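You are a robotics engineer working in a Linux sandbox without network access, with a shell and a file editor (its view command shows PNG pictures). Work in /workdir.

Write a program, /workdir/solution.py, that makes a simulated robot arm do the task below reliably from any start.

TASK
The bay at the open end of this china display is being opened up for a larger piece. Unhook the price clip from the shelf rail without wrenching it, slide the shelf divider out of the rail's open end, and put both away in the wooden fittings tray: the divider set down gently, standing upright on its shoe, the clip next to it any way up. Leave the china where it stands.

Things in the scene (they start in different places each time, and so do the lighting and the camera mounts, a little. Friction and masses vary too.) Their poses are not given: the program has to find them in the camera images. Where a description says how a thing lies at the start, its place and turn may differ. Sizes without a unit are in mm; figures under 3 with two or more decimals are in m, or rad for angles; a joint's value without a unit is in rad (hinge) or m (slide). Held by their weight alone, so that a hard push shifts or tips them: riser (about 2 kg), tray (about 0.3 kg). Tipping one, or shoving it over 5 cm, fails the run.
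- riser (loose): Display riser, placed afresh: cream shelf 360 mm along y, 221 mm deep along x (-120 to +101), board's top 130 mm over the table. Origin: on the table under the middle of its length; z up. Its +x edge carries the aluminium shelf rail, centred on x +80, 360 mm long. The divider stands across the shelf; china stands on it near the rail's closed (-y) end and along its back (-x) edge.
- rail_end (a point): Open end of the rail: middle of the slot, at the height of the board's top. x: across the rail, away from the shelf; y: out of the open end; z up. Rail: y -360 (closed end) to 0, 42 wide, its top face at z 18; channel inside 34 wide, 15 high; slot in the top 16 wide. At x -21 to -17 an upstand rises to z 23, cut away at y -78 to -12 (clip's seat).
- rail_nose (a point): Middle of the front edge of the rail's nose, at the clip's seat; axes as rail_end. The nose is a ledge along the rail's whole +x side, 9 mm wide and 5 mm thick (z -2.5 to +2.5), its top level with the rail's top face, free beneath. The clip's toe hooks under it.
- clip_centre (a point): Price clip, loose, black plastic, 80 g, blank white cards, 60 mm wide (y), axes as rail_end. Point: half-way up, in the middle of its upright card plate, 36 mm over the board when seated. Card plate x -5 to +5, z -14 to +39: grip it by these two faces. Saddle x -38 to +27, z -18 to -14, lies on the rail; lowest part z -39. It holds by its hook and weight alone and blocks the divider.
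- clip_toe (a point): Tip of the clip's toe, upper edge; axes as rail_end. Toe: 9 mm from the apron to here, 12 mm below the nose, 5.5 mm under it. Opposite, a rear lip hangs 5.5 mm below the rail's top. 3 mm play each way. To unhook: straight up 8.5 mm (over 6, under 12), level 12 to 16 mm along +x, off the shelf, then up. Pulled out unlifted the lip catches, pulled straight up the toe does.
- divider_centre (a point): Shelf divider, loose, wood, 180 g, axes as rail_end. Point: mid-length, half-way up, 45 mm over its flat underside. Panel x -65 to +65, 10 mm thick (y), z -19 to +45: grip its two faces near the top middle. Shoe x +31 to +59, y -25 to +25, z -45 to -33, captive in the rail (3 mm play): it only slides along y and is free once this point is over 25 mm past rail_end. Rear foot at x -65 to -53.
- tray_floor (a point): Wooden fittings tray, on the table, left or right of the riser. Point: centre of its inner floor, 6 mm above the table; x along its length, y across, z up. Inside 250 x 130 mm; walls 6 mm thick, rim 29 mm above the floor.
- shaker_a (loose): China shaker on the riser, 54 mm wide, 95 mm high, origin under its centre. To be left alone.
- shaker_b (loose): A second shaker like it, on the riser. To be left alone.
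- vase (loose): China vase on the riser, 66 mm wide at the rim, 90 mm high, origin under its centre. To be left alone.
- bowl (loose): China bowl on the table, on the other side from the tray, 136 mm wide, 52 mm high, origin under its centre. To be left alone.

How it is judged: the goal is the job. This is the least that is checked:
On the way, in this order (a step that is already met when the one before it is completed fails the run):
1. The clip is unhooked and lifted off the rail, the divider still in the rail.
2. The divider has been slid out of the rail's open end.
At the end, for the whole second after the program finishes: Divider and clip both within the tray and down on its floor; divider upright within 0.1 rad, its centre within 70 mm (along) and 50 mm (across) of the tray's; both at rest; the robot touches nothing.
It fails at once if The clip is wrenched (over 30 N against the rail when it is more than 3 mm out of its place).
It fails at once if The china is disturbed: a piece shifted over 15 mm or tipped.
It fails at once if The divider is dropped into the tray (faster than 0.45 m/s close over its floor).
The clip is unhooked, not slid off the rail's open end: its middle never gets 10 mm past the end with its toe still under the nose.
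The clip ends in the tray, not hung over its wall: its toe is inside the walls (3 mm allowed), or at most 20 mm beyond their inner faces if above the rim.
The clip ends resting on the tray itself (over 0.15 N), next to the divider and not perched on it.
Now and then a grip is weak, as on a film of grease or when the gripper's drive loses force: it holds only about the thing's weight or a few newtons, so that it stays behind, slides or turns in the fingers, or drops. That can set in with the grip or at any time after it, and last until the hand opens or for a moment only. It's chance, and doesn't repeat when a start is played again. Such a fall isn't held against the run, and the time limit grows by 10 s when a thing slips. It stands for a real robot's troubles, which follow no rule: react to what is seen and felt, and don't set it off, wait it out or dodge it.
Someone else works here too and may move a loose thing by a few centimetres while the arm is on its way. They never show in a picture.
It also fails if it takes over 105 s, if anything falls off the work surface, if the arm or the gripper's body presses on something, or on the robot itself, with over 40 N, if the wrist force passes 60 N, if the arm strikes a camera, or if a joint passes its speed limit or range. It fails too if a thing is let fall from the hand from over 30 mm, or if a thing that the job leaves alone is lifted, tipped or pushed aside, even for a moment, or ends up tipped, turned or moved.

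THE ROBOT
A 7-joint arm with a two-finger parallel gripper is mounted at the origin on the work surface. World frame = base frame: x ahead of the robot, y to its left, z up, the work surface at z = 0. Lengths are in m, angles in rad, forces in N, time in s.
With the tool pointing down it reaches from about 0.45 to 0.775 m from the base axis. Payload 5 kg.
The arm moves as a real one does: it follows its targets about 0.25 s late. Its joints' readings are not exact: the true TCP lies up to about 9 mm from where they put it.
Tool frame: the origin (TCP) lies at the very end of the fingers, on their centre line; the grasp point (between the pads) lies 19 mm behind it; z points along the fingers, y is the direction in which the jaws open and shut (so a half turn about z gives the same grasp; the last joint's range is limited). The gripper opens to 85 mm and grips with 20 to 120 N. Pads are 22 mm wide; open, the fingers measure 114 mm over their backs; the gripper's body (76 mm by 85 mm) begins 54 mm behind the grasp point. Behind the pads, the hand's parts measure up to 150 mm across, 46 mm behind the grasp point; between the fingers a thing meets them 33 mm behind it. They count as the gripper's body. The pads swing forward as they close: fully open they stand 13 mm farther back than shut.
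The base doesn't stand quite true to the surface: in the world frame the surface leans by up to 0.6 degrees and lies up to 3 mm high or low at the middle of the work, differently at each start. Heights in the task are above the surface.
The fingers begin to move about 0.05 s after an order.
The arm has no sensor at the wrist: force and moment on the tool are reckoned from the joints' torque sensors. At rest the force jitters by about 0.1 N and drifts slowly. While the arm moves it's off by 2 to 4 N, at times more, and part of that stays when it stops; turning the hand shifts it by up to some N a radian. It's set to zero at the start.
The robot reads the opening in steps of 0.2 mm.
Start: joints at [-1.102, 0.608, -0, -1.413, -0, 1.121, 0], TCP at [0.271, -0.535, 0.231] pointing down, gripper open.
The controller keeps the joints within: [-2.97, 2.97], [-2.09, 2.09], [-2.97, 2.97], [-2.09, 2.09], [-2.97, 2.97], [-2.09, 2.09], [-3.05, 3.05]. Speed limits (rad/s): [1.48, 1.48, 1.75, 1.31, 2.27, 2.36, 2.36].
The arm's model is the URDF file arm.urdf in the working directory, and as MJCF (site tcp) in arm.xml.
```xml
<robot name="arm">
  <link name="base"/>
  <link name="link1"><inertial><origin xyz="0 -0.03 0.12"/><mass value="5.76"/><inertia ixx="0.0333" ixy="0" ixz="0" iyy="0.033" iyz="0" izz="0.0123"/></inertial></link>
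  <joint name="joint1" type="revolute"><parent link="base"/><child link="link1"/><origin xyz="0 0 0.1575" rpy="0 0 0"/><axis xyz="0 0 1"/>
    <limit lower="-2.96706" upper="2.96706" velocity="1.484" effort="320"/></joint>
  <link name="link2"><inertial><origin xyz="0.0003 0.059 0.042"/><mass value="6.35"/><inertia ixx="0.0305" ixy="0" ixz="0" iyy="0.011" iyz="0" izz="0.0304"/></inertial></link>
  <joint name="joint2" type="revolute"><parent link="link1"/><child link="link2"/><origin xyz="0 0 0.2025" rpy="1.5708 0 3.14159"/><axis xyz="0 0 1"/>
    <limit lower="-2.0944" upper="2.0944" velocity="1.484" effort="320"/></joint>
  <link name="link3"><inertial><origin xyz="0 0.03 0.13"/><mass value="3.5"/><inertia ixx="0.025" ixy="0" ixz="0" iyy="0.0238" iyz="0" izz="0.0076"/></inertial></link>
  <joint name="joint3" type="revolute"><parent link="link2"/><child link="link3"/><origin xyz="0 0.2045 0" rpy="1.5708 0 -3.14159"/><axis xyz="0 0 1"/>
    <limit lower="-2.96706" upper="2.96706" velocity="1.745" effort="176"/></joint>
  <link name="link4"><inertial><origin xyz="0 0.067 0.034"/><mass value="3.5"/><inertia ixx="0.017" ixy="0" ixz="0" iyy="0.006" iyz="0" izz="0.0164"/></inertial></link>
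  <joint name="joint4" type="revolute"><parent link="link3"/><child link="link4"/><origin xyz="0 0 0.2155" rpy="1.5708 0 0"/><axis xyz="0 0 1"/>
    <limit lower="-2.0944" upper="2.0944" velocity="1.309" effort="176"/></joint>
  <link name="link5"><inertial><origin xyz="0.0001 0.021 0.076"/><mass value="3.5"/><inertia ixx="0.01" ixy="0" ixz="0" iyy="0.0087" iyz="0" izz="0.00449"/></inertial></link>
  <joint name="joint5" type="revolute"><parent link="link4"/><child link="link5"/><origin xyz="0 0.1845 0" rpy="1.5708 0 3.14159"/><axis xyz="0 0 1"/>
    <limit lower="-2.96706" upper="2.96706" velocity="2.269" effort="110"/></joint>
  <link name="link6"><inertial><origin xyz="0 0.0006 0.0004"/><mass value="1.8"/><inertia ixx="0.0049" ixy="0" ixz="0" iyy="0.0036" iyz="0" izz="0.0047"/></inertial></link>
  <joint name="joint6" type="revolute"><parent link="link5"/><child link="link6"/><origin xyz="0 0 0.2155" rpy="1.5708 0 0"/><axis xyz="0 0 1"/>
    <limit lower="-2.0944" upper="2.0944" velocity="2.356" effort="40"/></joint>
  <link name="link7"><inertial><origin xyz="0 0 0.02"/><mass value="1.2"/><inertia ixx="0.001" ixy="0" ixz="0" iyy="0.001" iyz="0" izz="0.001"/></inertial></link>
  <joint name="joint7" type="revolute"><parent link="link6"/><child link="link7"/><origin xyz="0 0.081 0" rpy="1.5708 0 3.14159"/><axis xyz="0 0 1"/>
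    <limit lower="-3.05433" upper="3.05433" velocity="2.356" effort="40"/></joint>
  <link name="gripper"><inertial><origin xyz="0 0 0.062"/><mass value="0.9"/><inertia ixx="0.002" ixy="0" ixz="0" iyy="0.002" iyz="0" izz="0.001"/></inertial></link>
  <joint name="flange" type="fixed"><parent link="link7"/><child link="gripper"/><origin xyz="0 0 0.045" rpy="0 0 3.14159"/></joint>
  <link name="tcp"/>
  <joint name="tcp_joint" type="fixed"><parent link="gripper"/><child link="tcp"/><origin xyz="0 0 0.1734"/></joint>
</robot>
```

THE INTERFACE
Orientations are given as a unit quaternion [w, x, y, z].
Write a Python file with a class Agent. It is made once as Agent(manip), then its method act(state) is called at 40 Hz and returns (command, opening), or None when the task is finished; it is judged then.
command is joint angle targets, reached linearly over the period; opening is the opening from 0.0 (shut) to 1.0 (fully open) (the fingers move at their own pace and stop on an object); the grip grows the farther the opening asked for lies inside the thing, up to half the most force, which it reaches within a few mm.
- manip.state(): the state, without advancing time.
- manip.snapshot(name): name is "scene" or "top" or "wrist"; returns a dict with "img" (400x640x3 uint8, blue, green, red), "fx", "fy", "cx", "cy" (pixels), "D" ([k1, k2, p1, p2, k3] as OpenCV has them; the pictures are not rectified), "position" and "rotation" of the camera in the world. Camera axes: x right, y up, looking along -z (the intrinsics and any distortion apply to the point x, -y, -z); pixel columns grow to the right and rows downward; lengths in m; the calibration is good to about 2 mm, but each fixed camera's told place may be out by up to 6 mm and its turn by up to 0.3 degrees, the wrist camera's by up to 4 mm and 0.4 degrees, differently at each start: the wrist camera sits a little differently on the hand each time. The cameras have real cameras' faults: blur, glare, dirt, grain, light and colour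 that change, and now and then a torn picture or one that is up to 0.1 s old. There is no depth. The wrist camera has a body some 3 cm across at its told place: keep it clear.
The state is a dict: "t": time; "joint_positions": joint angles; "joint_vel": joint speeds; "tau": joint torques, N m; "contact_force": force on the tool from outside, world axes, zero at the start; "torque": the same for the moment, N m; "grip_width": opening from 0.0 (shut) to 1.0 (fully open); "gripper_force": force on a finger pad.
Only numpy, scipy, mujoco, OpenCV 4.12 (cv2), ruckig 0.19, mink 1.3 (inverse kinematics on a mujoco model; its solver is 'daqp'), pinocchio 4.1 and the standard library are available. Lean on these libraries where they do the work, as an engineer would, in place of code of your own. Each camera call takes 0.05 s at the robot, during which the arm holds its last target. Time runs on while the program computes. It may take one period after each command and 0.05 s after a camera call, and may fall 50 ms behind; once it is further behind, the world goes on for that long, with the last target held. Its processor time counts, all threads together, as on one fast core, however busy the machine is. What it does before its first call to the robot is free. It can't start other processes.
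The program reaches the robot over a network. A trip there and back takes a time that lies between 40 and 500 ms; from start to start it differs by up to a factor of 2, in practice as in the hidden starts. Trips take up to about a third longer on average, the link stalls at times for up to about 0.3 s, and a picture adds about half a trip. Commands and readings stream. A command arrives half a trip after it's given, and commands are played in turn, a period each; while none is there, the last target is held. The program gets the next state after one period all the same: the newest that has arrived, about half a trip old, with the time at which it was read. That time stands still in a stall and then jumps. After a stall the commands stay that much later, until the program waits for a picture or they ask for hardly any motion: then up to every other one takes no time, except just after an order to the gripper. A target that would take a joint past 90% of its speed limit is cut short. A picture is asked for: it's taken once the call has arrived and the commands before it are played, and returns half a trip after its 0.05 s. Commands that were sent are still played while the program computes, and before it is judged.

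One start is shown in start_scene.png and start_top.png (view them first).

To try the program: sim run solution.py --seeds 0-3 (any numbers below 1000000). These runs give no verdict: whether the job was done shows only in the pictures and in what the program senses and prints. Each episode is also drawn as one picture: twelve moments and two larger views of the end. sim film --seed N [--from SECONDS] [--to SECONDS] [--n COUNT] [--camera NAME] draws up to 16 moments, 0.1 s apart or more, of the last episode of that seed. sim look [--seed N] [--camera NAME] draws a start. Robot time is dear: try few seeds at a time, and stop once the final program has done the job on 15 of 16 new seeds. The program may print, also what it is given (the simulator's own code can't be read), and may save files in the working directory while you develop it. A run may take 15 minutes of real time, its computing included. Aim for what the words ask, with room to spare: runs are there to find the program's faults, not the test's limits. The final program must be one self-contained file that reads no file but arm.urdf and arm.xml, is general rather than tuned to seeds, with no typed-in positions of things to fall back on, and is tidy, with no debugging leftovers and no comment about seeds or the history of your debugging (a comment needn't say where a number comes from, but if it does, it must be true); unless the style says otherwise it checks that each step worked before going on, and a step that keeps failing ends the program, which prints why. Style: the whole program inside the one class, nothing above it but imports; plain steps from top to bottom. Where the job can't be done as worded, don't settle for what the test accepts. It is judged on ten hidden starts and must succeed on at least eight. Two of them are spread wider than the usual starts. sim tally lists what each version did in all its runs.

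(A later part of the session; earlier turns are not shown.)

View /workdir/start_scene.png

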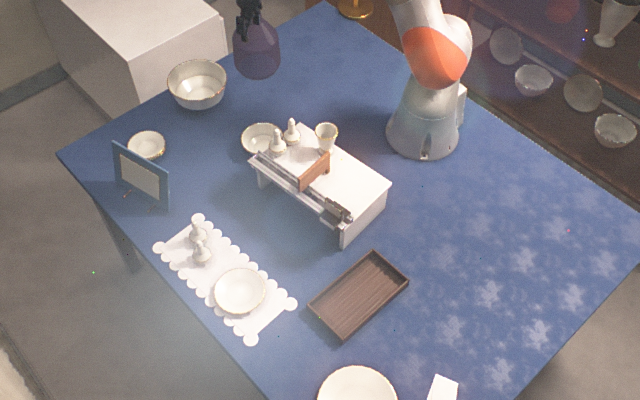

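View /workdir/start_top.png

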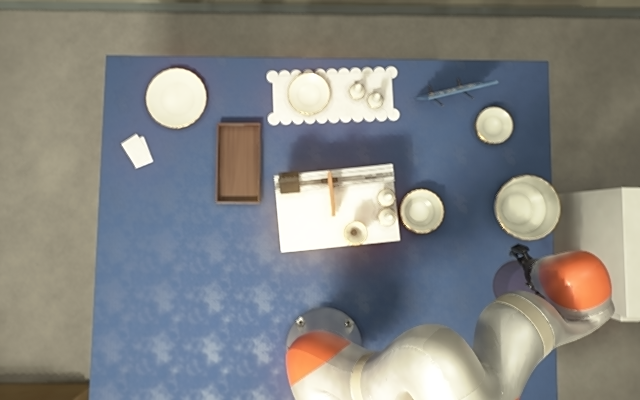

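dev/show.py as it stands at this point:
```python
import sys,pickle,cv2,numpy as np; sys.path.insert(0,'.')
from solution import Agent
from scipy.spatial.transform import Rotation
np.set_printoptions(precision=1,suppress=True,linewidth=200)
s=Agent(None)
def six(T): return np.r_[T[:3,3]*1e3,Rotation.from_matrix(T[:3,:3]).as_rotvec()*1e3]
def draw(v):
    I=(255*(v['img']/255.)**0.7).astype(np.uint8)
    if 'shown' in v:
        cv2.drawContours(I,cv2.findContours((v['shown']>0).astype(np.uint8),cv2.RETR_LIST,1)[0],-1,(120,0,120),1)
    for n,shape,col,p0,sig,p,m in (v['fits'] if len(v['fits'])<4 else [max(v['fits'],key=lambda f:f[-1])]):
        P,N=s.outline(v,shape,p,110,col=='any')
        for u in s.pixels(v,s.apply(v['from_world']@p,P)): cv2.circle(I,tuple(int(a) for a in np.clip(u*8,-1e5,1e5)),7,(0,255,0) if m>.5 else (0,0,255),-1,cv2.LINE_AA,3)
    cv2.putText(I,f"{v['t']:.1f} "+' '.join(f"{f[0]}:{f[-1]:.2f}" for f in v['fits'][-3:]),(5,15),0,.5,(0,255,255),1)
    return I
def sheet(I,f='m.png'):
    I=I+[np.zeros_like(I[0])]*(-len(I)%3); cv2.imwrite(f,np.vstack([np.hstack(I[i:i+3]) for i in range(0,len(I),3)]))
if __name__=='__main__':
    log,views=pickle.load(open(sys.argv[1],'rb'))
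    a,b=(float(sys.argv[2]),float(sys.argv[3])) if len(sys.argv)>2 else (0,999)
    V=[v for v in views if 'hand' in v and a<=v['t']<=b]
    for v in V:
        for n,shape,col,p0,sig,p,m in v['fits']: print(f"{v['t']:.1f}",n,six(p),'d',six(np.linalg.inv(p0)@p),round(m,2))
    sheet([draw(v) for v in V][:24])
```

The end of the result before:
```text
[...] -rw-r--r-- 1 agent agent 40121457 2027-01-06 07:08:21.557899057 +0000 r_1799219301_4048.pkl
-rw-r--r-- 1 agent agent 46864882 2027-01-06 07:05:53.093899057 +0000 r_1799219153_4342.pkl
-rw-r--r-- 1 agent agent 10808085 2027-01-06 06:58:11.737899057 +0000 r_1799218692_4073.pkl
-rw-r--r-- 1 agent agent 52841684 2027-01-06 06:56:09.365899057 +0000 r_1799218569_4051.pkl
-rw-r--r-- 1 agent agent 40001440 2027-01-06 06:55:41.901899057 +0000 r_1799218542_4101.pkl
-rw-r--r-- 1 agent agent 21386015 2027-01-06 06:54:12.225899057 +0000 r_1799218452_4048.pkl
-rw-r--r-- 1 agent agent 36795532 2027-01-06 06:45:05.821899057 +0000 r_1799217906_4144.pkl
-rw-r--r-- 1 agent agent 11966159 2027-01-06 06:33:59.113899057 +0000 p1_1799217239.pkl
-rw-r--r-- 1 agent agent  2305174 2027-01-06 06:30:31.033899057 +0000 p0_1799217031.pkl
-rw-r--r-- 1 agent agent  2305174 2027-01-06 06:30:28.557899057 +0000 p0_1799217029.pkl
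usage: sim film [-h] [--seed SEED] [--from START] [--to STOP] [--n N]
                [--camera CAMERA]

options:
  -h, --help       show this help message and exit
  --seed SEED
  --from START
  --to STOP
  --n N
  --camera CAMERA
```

```bash
cd /workdir; for n in 5 8 9 10; do sim film --seed $n --n 2 --camera top; done; python3 - <<'E'
import sys,pickle,numpy as np,glob
np.set_printoptions(precision=1,suppress=True,linewidth=200)
for f in ['1799220105_4446','1799220027_4180','1799219952_4342','1799219948_4068','1799219947_3858','1799219873_4453']:
    log,views=pickle.load(open(f'data/r_{f}.pkl','rb'))
    print(f,log[-1][0]['t'])
    for v in views:
        r=[x for x in v['fits'] if x[0]=='RISER']
        if r: p=max(r,key=lambda x:x[-1])[5]; print('  ',round(v['t'],1),p[:3,3]*1e3,round(np.arctan2(p[1,0],p[0,0]),3))
    F=np.array([l[0]['contact_force'] for l in log]); t=np.array([l[0]['t'] for l in log]); h=np.hypot(F[:,0],F[:,1]); print('   max horiz',h.max(),t[h.argmax()])
E
```

```text
picture: /workdir/pics/part_1_5.png
picture: /workdir/pics/part_2_8.png
picture: /workdir/pics/part_3_9.png
picture: /workdir/pics/part_4_10.png
1799220105_4446 57.2917
   5.8 [586.4 118.8 128.1] -0.112
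   31.1 [585.5 119.5 126.1] -0.112
   max horiz 5.2129052867991215 24.7917
1799220027_4180 55.9667
   5.5 [520.  101.5 127.7] 0.072
   32.6 [519.9 102.2 125.7] 0.075
   max horiz 6.528746752183891 53.1417
1799219952_4342 55.6167
   6.3 [634.1 296.7 126.5] 0.077
   32.3 [634.7 295.  124.8] 0.074
   max horiz 7.404443918354389 26.05
1799219948_4068 51.4583
   5.6 [586.5 102.4 126. ] -0.075
   31.0 [586.8 101.8 124.2] -0.077
   max horiz 7.98122749541263 48.7083
1799219947_3858 50.6333
   5.7 [570.  282.4 128.9] -0.085
   30.2 [568.7 280.6 127.5] -0.09
   max horiz 5.917636482198839 47.8083
1799219873_4453 19.1917
   5.8 [561.4 256.3 129.8] -0.044
   max horiz 4.620520851813305 1.775
```

```bash
cd /workdir; python3 - <<'E'
import cv2,numpy as np
out=[]
for f in ['1_5','2_8','3_9','4_10']:
    I=cv2.imread(f'pics/part_{f}.png'); print(I.shape)
    out.append(I)
cv2.imwrite('m.png',np.vstack(out))
E
```

View /workdir/m.png

```text
(450, 1200, 3)
(450, 1200, 3)
(450, 1200, 3)
(450, 1200, 3)
```

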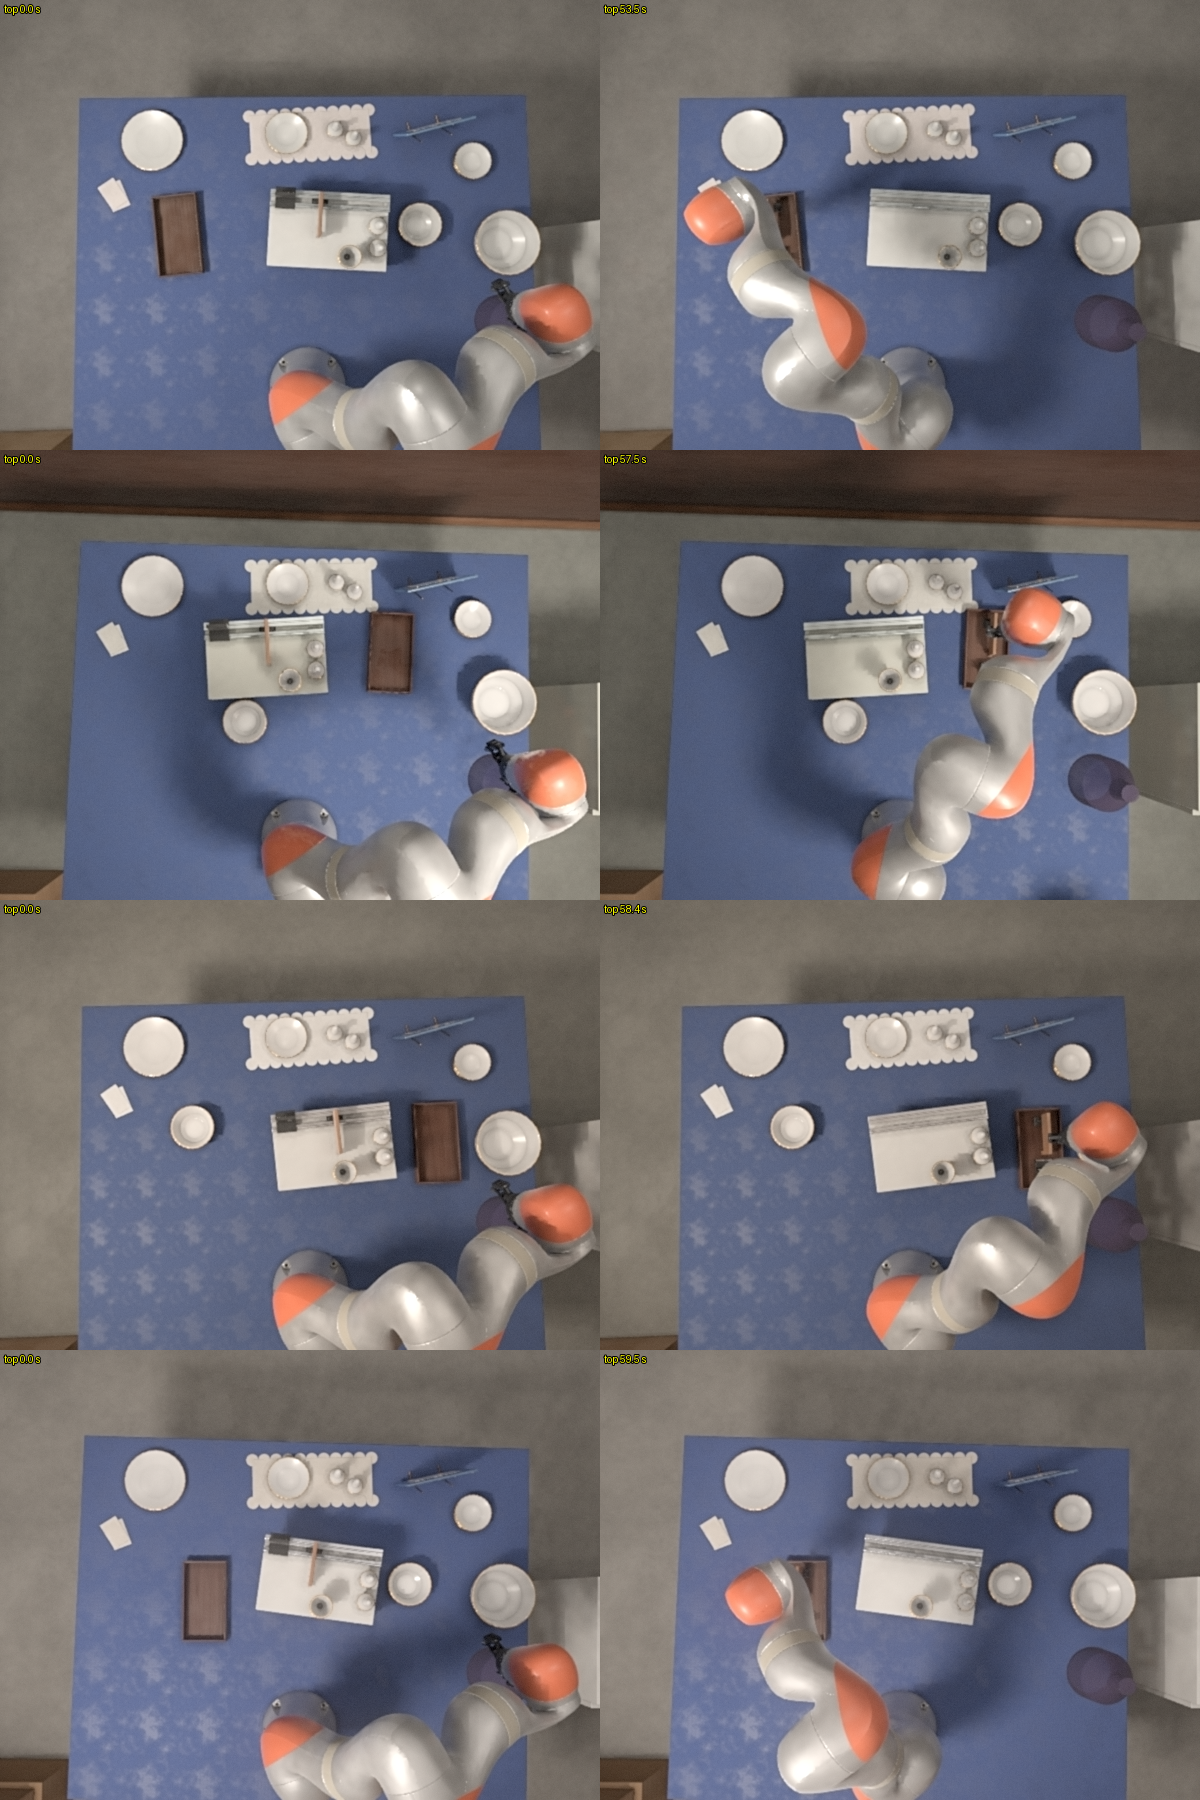

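```bash
cd /workdir; python3 - <<'E'
import cv2,numpy as np
out=[]
for f in ['1_5','2_8','3_9','4_10']:
    I=cv2.imread(f'pics/part_{f}.png',0); a,b=I[130:330,180:460],I[130:330,780:1060]
    out.append(cv2.resize(cv2.merge([b,b,a]),None,fx=3,fy=3,interpolation=cv2.INTER_CUBIC))
cv2.imwrite('m.png',np.vstack([np.hstack(out[:2]),np.hstack(out[2:])]))
E
cat dev/force.py; python3 dev/force.py data/r_1799220027_4180.pkl 33 44 0.15
```

View /workdir/m.png

```text
import sys,pickle,numpy as np; sys.path.insert(0,'.')
from solution import Agent
np.set_printoptions(precision=1,suppress=True,linewidth=200)
s=Agent(None); log,_=pickle.load(open(sys.argv[1],'rb')); a,b,k=float(sys.argv[2]),float(sys.argv[3]),int(sys.argv[4])
for st,t,o in [l for l in log if a<=l[0]['t']<=b][::k]:
    s.state=st; print(f"{st['t']:.2f}",t[:3]*1e3,s.read_hand()[:3,3]*1e3,st['contact_force'],f"o{o:.2f} w{st['grip_width']*85:.1f} g{st['gripper_force']:.0f}")
Traceback (most recent call last):
  File "/workdir/dev/force.py", line 4, in <module>
    s=Agent(None); log,_=pickle.load(open(sys.argv[1],'rb')); a,b,k=float(sys.argv[2]),float(sys.argv[3]),int(sys.argv[4])
                                                                                                          ~~~^^^^^^^^^^^^^
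ValueError: invalid literal for int() with base 10: '0.15'
```

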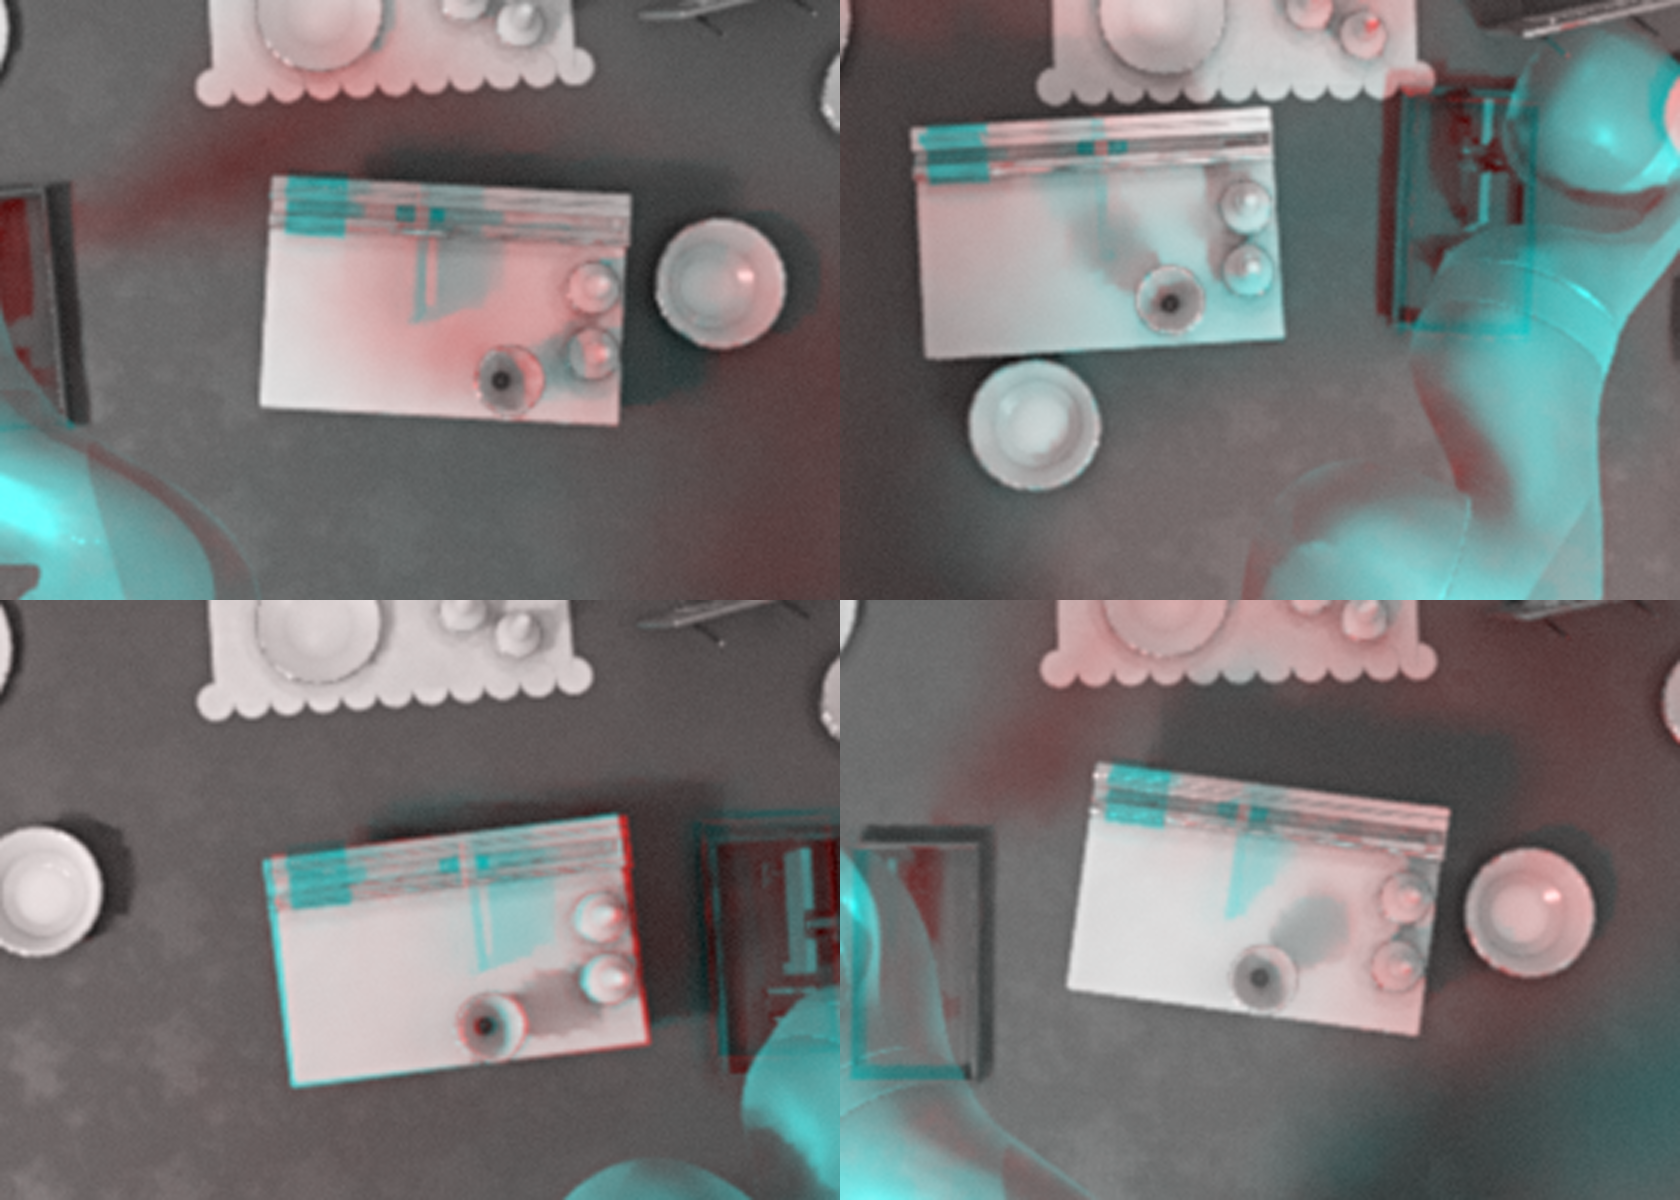

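```bash
cd /workdir; python3 dev/force.py data/r_1799220027_4180.pkl 34.5 45 5; python3 dev/show.py data/r_1799220027_4180.pkl 32 44
```

View /workdir/m.png

```text
34.50 [492.4 -92.4 175.7] [492.5 -92.4 177.4] [-0.6  2.4 -1.4] o0.50 w42.5 g0
34.62 [492.4 -92.4 175.7] [492.4 -92.4 176.3] [-0.4  2.5 -1.2] o0.50 w42.5 g0
35.04 [492.4 -92.4 175.7] [492.4 -92.4 175.7] [ 0.1  2.3 -1.4] o0.50 w42.5 g0
35.17 [492.4 -92.4 175.7] [492.4 -92.4 175.7] [ 0.   2.7 -1.3] o0.50 w42.5 g0
35.29 [492.4 -92.4 175.7] [492.5 -92.4 175.7] [-0.2  2.3 -1.4] o0.50 w42.5 g0
35.42 [492.4 -92.4 175.7] [492.4 -92.4 175.7] [-0.2  2.5 -1.7] o0.00 w42.5 g0
35.54 [492.4 -92.4 175.7] [492.4 -92.4 175.7] [ 0.   2.6 -1.6] o0.00 w40.0 g0
35.67 [492.4 -92.4 175.7] [492.5 -92.4 175.8] [ 0.1  2.4 -1.6] o0.00 w21.9 g0
35.79 [492.4 -92.4 175.7] [492.5 -92.5 175.8] [-0.8  2.4  0.4] o0.00 w9.4 g59
35.92 [492.4 -92.4 175.7] [492.5 -92.4 175.8] [-0.6  2.4  0.8] o0.00 w9.4 g59
36.04 [492.4 -91.4 175.7] [492.5 -92.5 175.8] [-0.6  2.6  1. ] o0.00 w9.4 g59
36.17 [491.8 -84.3 175.8] [492.5 -92.4 175.8] [-0.   2.5  1. ] o0.00 w9.4 g59
36.28 [491.2 -75.5 175.9] [492.5 -92.2 175.8] [0.2 1.3 0.4] o0.00 w9.4 g59
36.42 [490.5 -66.8 175.9] [492.2 -89.5 175.8] [-0.9  0.3 -0.1] o0.00 w9.4 g59
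36.54 [489.9 -58.1 176. ] [491.8 -83.4 175.8] [-1.1  0.2 -2.2] o0.00 w9.4 g58
36.67 [489.2 -49.4 176.1] [491.2 -75.7 175.8] [-1.7  1.2 -3.8] o0.00 w9.4 g58
36.79 [488.6 -40.6 176.2] [490.6 -67.4 175.9] [-1.3  0.5 -3.9] o0.00 w9.4 g58
36.92 [487.9 -31.9 176.2] [490.  -58.8 176. ] [-0.4  1.  -3.2] o0.00 w9.4 g58
37.04 [487.2 -23.2 176.3] [489.3 -50.1 176. ] [-0.8  1.6 -2.7] o0.00 w9.4 g58
37.16 [486.6 -14.5 176.4] [488.7 -42.  176.1] [-2.   1.5 -1.5] o0.00 w9.4 g58
37.29 [485.9  -5.7 176.5] [488.  -32.7 176.2] [-1.1  1.3 -1.8] o0.00 w9.4 g58
37.42 [485.3   3.  176.5] [487.4 -24.  176.3] [-0.3  1.4 -2.8] o0.00 w9.4 g58
37.54 [484.6  11.7 176.6] [486.7 -15.2 176.3] [-0.6  1.  -2.7] o0.00 w9.4 g58
37.67 [484.   20.4 176.7] [486.1  -6.5 176.4] [-0.2  1.6 -3.9] o0.00 w9.4 g58
37.79 [483.3  29.2 176.7] [485.4   2.2 176.5] [ 0.1  1.2 -3.6] o0.00 w9.4 g58
37.92 [482.7  37.9 176.8] [484.7  10.9 176.5] [ 0.2 -0.  -4.3] o0.00 w9.4 g58
38.04 [482.   46.6 176.9] [484.1  19.6 176.6] [ 0.1  0.5 -2.7] o0.00 w9.4 g58
38.17 [481.3  55.3 177. ] [483.4  28.3 176.7] [-0.5  1.1 -3.1] o0.00 w9.4 g58
38.29 [480.7  64.  177. ] [482.7  37.1 176.8] [-1.1  0.6 -3.2] o0.00 w9.4 g58
38.42 [480.3  68.9 177.1] [482.1  45.8 176.8] [-1.4  0.3 -3.3] o0.00 w9.4 g58
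38.54 [480.3  69.1 177.1] [481.5  54.5 176.9] [-0.6  0.  -3.9] o0.00 w9.4 g58
38.66 [480.3  69.1 177.1] [480.9  61.7 177. ] [-0.6  1.3 -3.8] o0.00 w9.4 g58
38.79 [480.3  69.1 177.1] [480.5  66.4 177. ] [-0.8  0.2 -3.1] o0.00 w9.4 g58
38.92 [480.3  69.1 177.1] [480.4  68.1 177. ] [-0.6  1.1 -3.5] o0.00 w9.4 g58
39.04 [480.3  69.1 177.1] [480.3  68.7 177. ] [-0.4  1.1 -3.5] o0.00 w9.4 g58
39.58 [480.3  69.1 178.3] [480.2  69.1 177. ] [-0.1  0.8 -3.2] o0.00 w9.4 g58
39.71 [480.3  69.1 179.1] [480.3  69.1 177. ] [-0.2  1.2 -3.3] o0.00 w9.4 g58
39.83 [480.3  69.1 179.1] [480.3  69.1 177.4] [-0.   0.9 -3.9] o0.00 w9.4 g58
39.96 [480.3  69.1 179.1] [480.3  69.1 178.2] [-0.9  1.4 -3.8] o0.00 w9.4 g58
40.08 [480.3  69.1 179.1] [480.1  69.1 178.5] [  0.6   1.8 -12.2] o0.00 w9.4 g58
40.21 [480.3  69.1 179.1] [480.   69.1 178.7] [  0.1   2.  -13.3] o0.00 w9.2 g58
40.67 [480.3  69.5 179.1] [480.   69.1 178.7] [  0.2   2.  -13.7] o0.00 w9.2 g58
40.81 [479.8  75.5 179.1] [480.   69.1 178.7] [  0.    1.9 -13.7] o0.00 w9.2 g58
40.93 [479.2  84.3 179.1] [480.   69.2 178.7] [  0.1   0.3 -13.8] o0.00 w9.2 g58
41.06 [478.5  93.  179.1] [479.7  71.1 178.7] [ -1.3  -1.7 -13.4] o0.00 w9.2 g58
41.18 [477.9 101.7 179.1] [479.3  76.5 178.7] [ -0.1  -2.1 -12.7] o0.00 w9.2 g58
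41.31 [477.2 110.4 179.1] [478.8  84.  178.7] [ -1.2  -2.1 -14.5] o0.00 w9.2 g58
41.43 [476.6 119.2 179.1] [478.2  92.2 178.7] [ -1.5  -1.7 -13.8] o0.00 w9.2 g58
41.56 [475.9 127.9 179.1] [477.5 100.7 178.7] [ -2.   -0.8 -14.2] o0.00 w9.2 g58
41.68 [475.3 136.5 179.1] [476.8 109.4 178.7] [ -1.3  -1.1 -13.5] o0.00 w9.2 g58
41.81 [474.9 140.8 179.1] [476.2 118.1 178.7] [ -1.6  -0.1 -12.9] o0.00 w9.2 g58
41.93 [474.9 140.9 179.1] [475.6 126.8 178.7] [ -1.7  -1.4 -10.8] o0.00 w9.2 g59
42.06 [474.9 140.9 179.1] [475.3 134.4 178.9] [-1.8  0.6 -3.3] o0.00 w9.2 g60
42.18 [474.9 140.9 179.1] [475.1 138.4 179. ] [-2.   0.9 -2.6] o0.00 w9.2 g60
42.31 [474.9 140.9 179.2] [474.9 140.  179. ] [-1.7  0.7 -2.7] o0.00 w9.2 g60
42.43 [474.9 140.9 184.4] [474.9 140.6 179. ] [-1.8  0.6 -2.6] o0.00 w9.2 g60
42.56 [474.9 140.9 203.7] [474.9 140.8 179.1] [-1.8  0.5 -2.7] o0.00 w9.2 g60
42.68 [474.9 140.9 235.2] [474.8 140.8 180.7] [-1.6  1.3 -4.9] o0.00 w9.2 g60
42.81 [474.9 140.9 268.4] [474.8 140.9 189. ] [-1.2  2.1 -6.5] o0.00 w9.2 g60
42.93 [475.3 140.3 291.7] [475.1 141.  208.1] [ 0.8  1.  -5.4] o0.00 w9.2 g60
43.06 [479.9 132.3 300.1] [475.6 141.1 235.4] [-0.1  2.5 -4.8] o0.00 w9.2 g60
43.17 [492.  111.  300.7] [475.9 141.  261.6] [-1.7  1.8 -3.8] o0.00 w9.2 g60
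43.31 [511.   77.7 300.7] [477.3 138.3 283.6] [-2.1  4.3 -3.5] o0.00 w9.2 g60
43.43 [532.3  40.4 300.7] [483. 128. 294.] [-2.7  4.  -3.2] o0.00 w9.2 g60
43.56 [550.1   9.2 300.7] [495.1 107.3 298.2] [-3.   3.1 -4.7] o0.00 w9.2 g60
43.68 [560.6 -10.4 300.7] [512.6  77.8 299.9] [-0.7  3.2 -2.6] o0.00 w9.2 g60
43.81 [564.7 -27.4 300.7] [531.4  45.3 300.6] [-1.9  2.  -2.7] o0.00 w9.2 g60
43.92 [566.8 -54.5 300.7] [546.1  18.7 300.7] [-0.2  3.5 -4.1] o0.00 w9.2 g60
44.05 [570.  -96.3 300.7] [556.6  -3.7 300.7] [ 1.2  2.3 -3.8] o0.00 w9.2 g60
44.17 [ 573.7 -145.6  300.7] [562.5 -25.7 300.7] [-0.4  4.3 -4.5] o0.00 w9.2 g60
44.30 [ 577.4 -194.9  300.7] [566.8 -55.  300.7] [-1.9  5.  -3.5] o0.00 w9.2 g60
44.43 [ 580.4 -236.1  300.7] [571.3 -97.  300.8] [-1.8  3.1 -2.1] o0.00 w9.2 g60
44.56 [ 582.2 -262.5  300.7] [ 575.5 -142.5  300.9] [-1.5  3.6 -1.6] o0.00 w9.2 g60
44.68 [ 579.5 -279.3  300.7] [ 579.1 -187.9  300.9] [-0.7  1.8 -4. ] o0.00 w9.2 g60
44.81 [ 568.4 -299.1  300.7] [ 581.5 -226.2  300.9] [-0.4  2.5 -2.4] o0.00 w9.2 g60
44.93 [ 549.5 -330.8  300.7] [ 581.6 -254.1  300.8] [ 0.3  2.3 -2.1] o0.00 w9.2 g60
32.6 RISER [519.9 102.2 125.7   0.    0.   75. ] d [-6.   0.5 -2.   0.   0.  21.3] 0.8
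32.6 RISER [519.9 102.2 125.7   0.    0.   75. ] d [-6.   0.5 -2.   0.   0.  21.3] 0.8
32.6 PANEL [490.1 -92.6 171.5   0.    0.   82.7] d [0.6 0.  0.7 0.  0.  7.8] 0.69
34.9 PANEL [488.5 -92.7 169.8   0.    0.   78.1] d [-0.9 -0.  -0.9  0.   0.   3.2] 0.9
34.9 PANEL [488.5 -92.7 169.8   0.    0.   78.1] d [-0.9 -0.  -0.9  0.   0.   3.2] 0.9
39.3 PANEL [475.8  68.8 174.8  -1.1  28.2  76.2] d [-1.5  0.1  2.7 -0.  28.1  1.2] 0.96
39.3 PANEL [475.8  68.8 175.1  -1.2  31.8  75.8] d [-1.   0.1  2.9 -0.   6.7  0.8] 0.96
39.3 PANEL [475.5  68.8 175.3  -1.3  35.3  76.5] d [-0.4  0.   0.5 -0.   7.1  0.3] 0.95
40.5 PANEL [475.   68.8 176.7  -1.4  36.1  77.1] d [-0.2 -0.  -0.2 -0.   0.1  0.6] 0.96
40.5 PANEL [475.1  68.8 176.4  -1.3  33.5  76.8] d [-1.1 -0.1  3.7  0.1 47.5  0.3] 0.96
40.5 PANEL [475.   68.8 176.7  -1.4  34.7  77.4] d [ 0.  -0.  -0.  -0.  -1.4  0.3] 0.96
```

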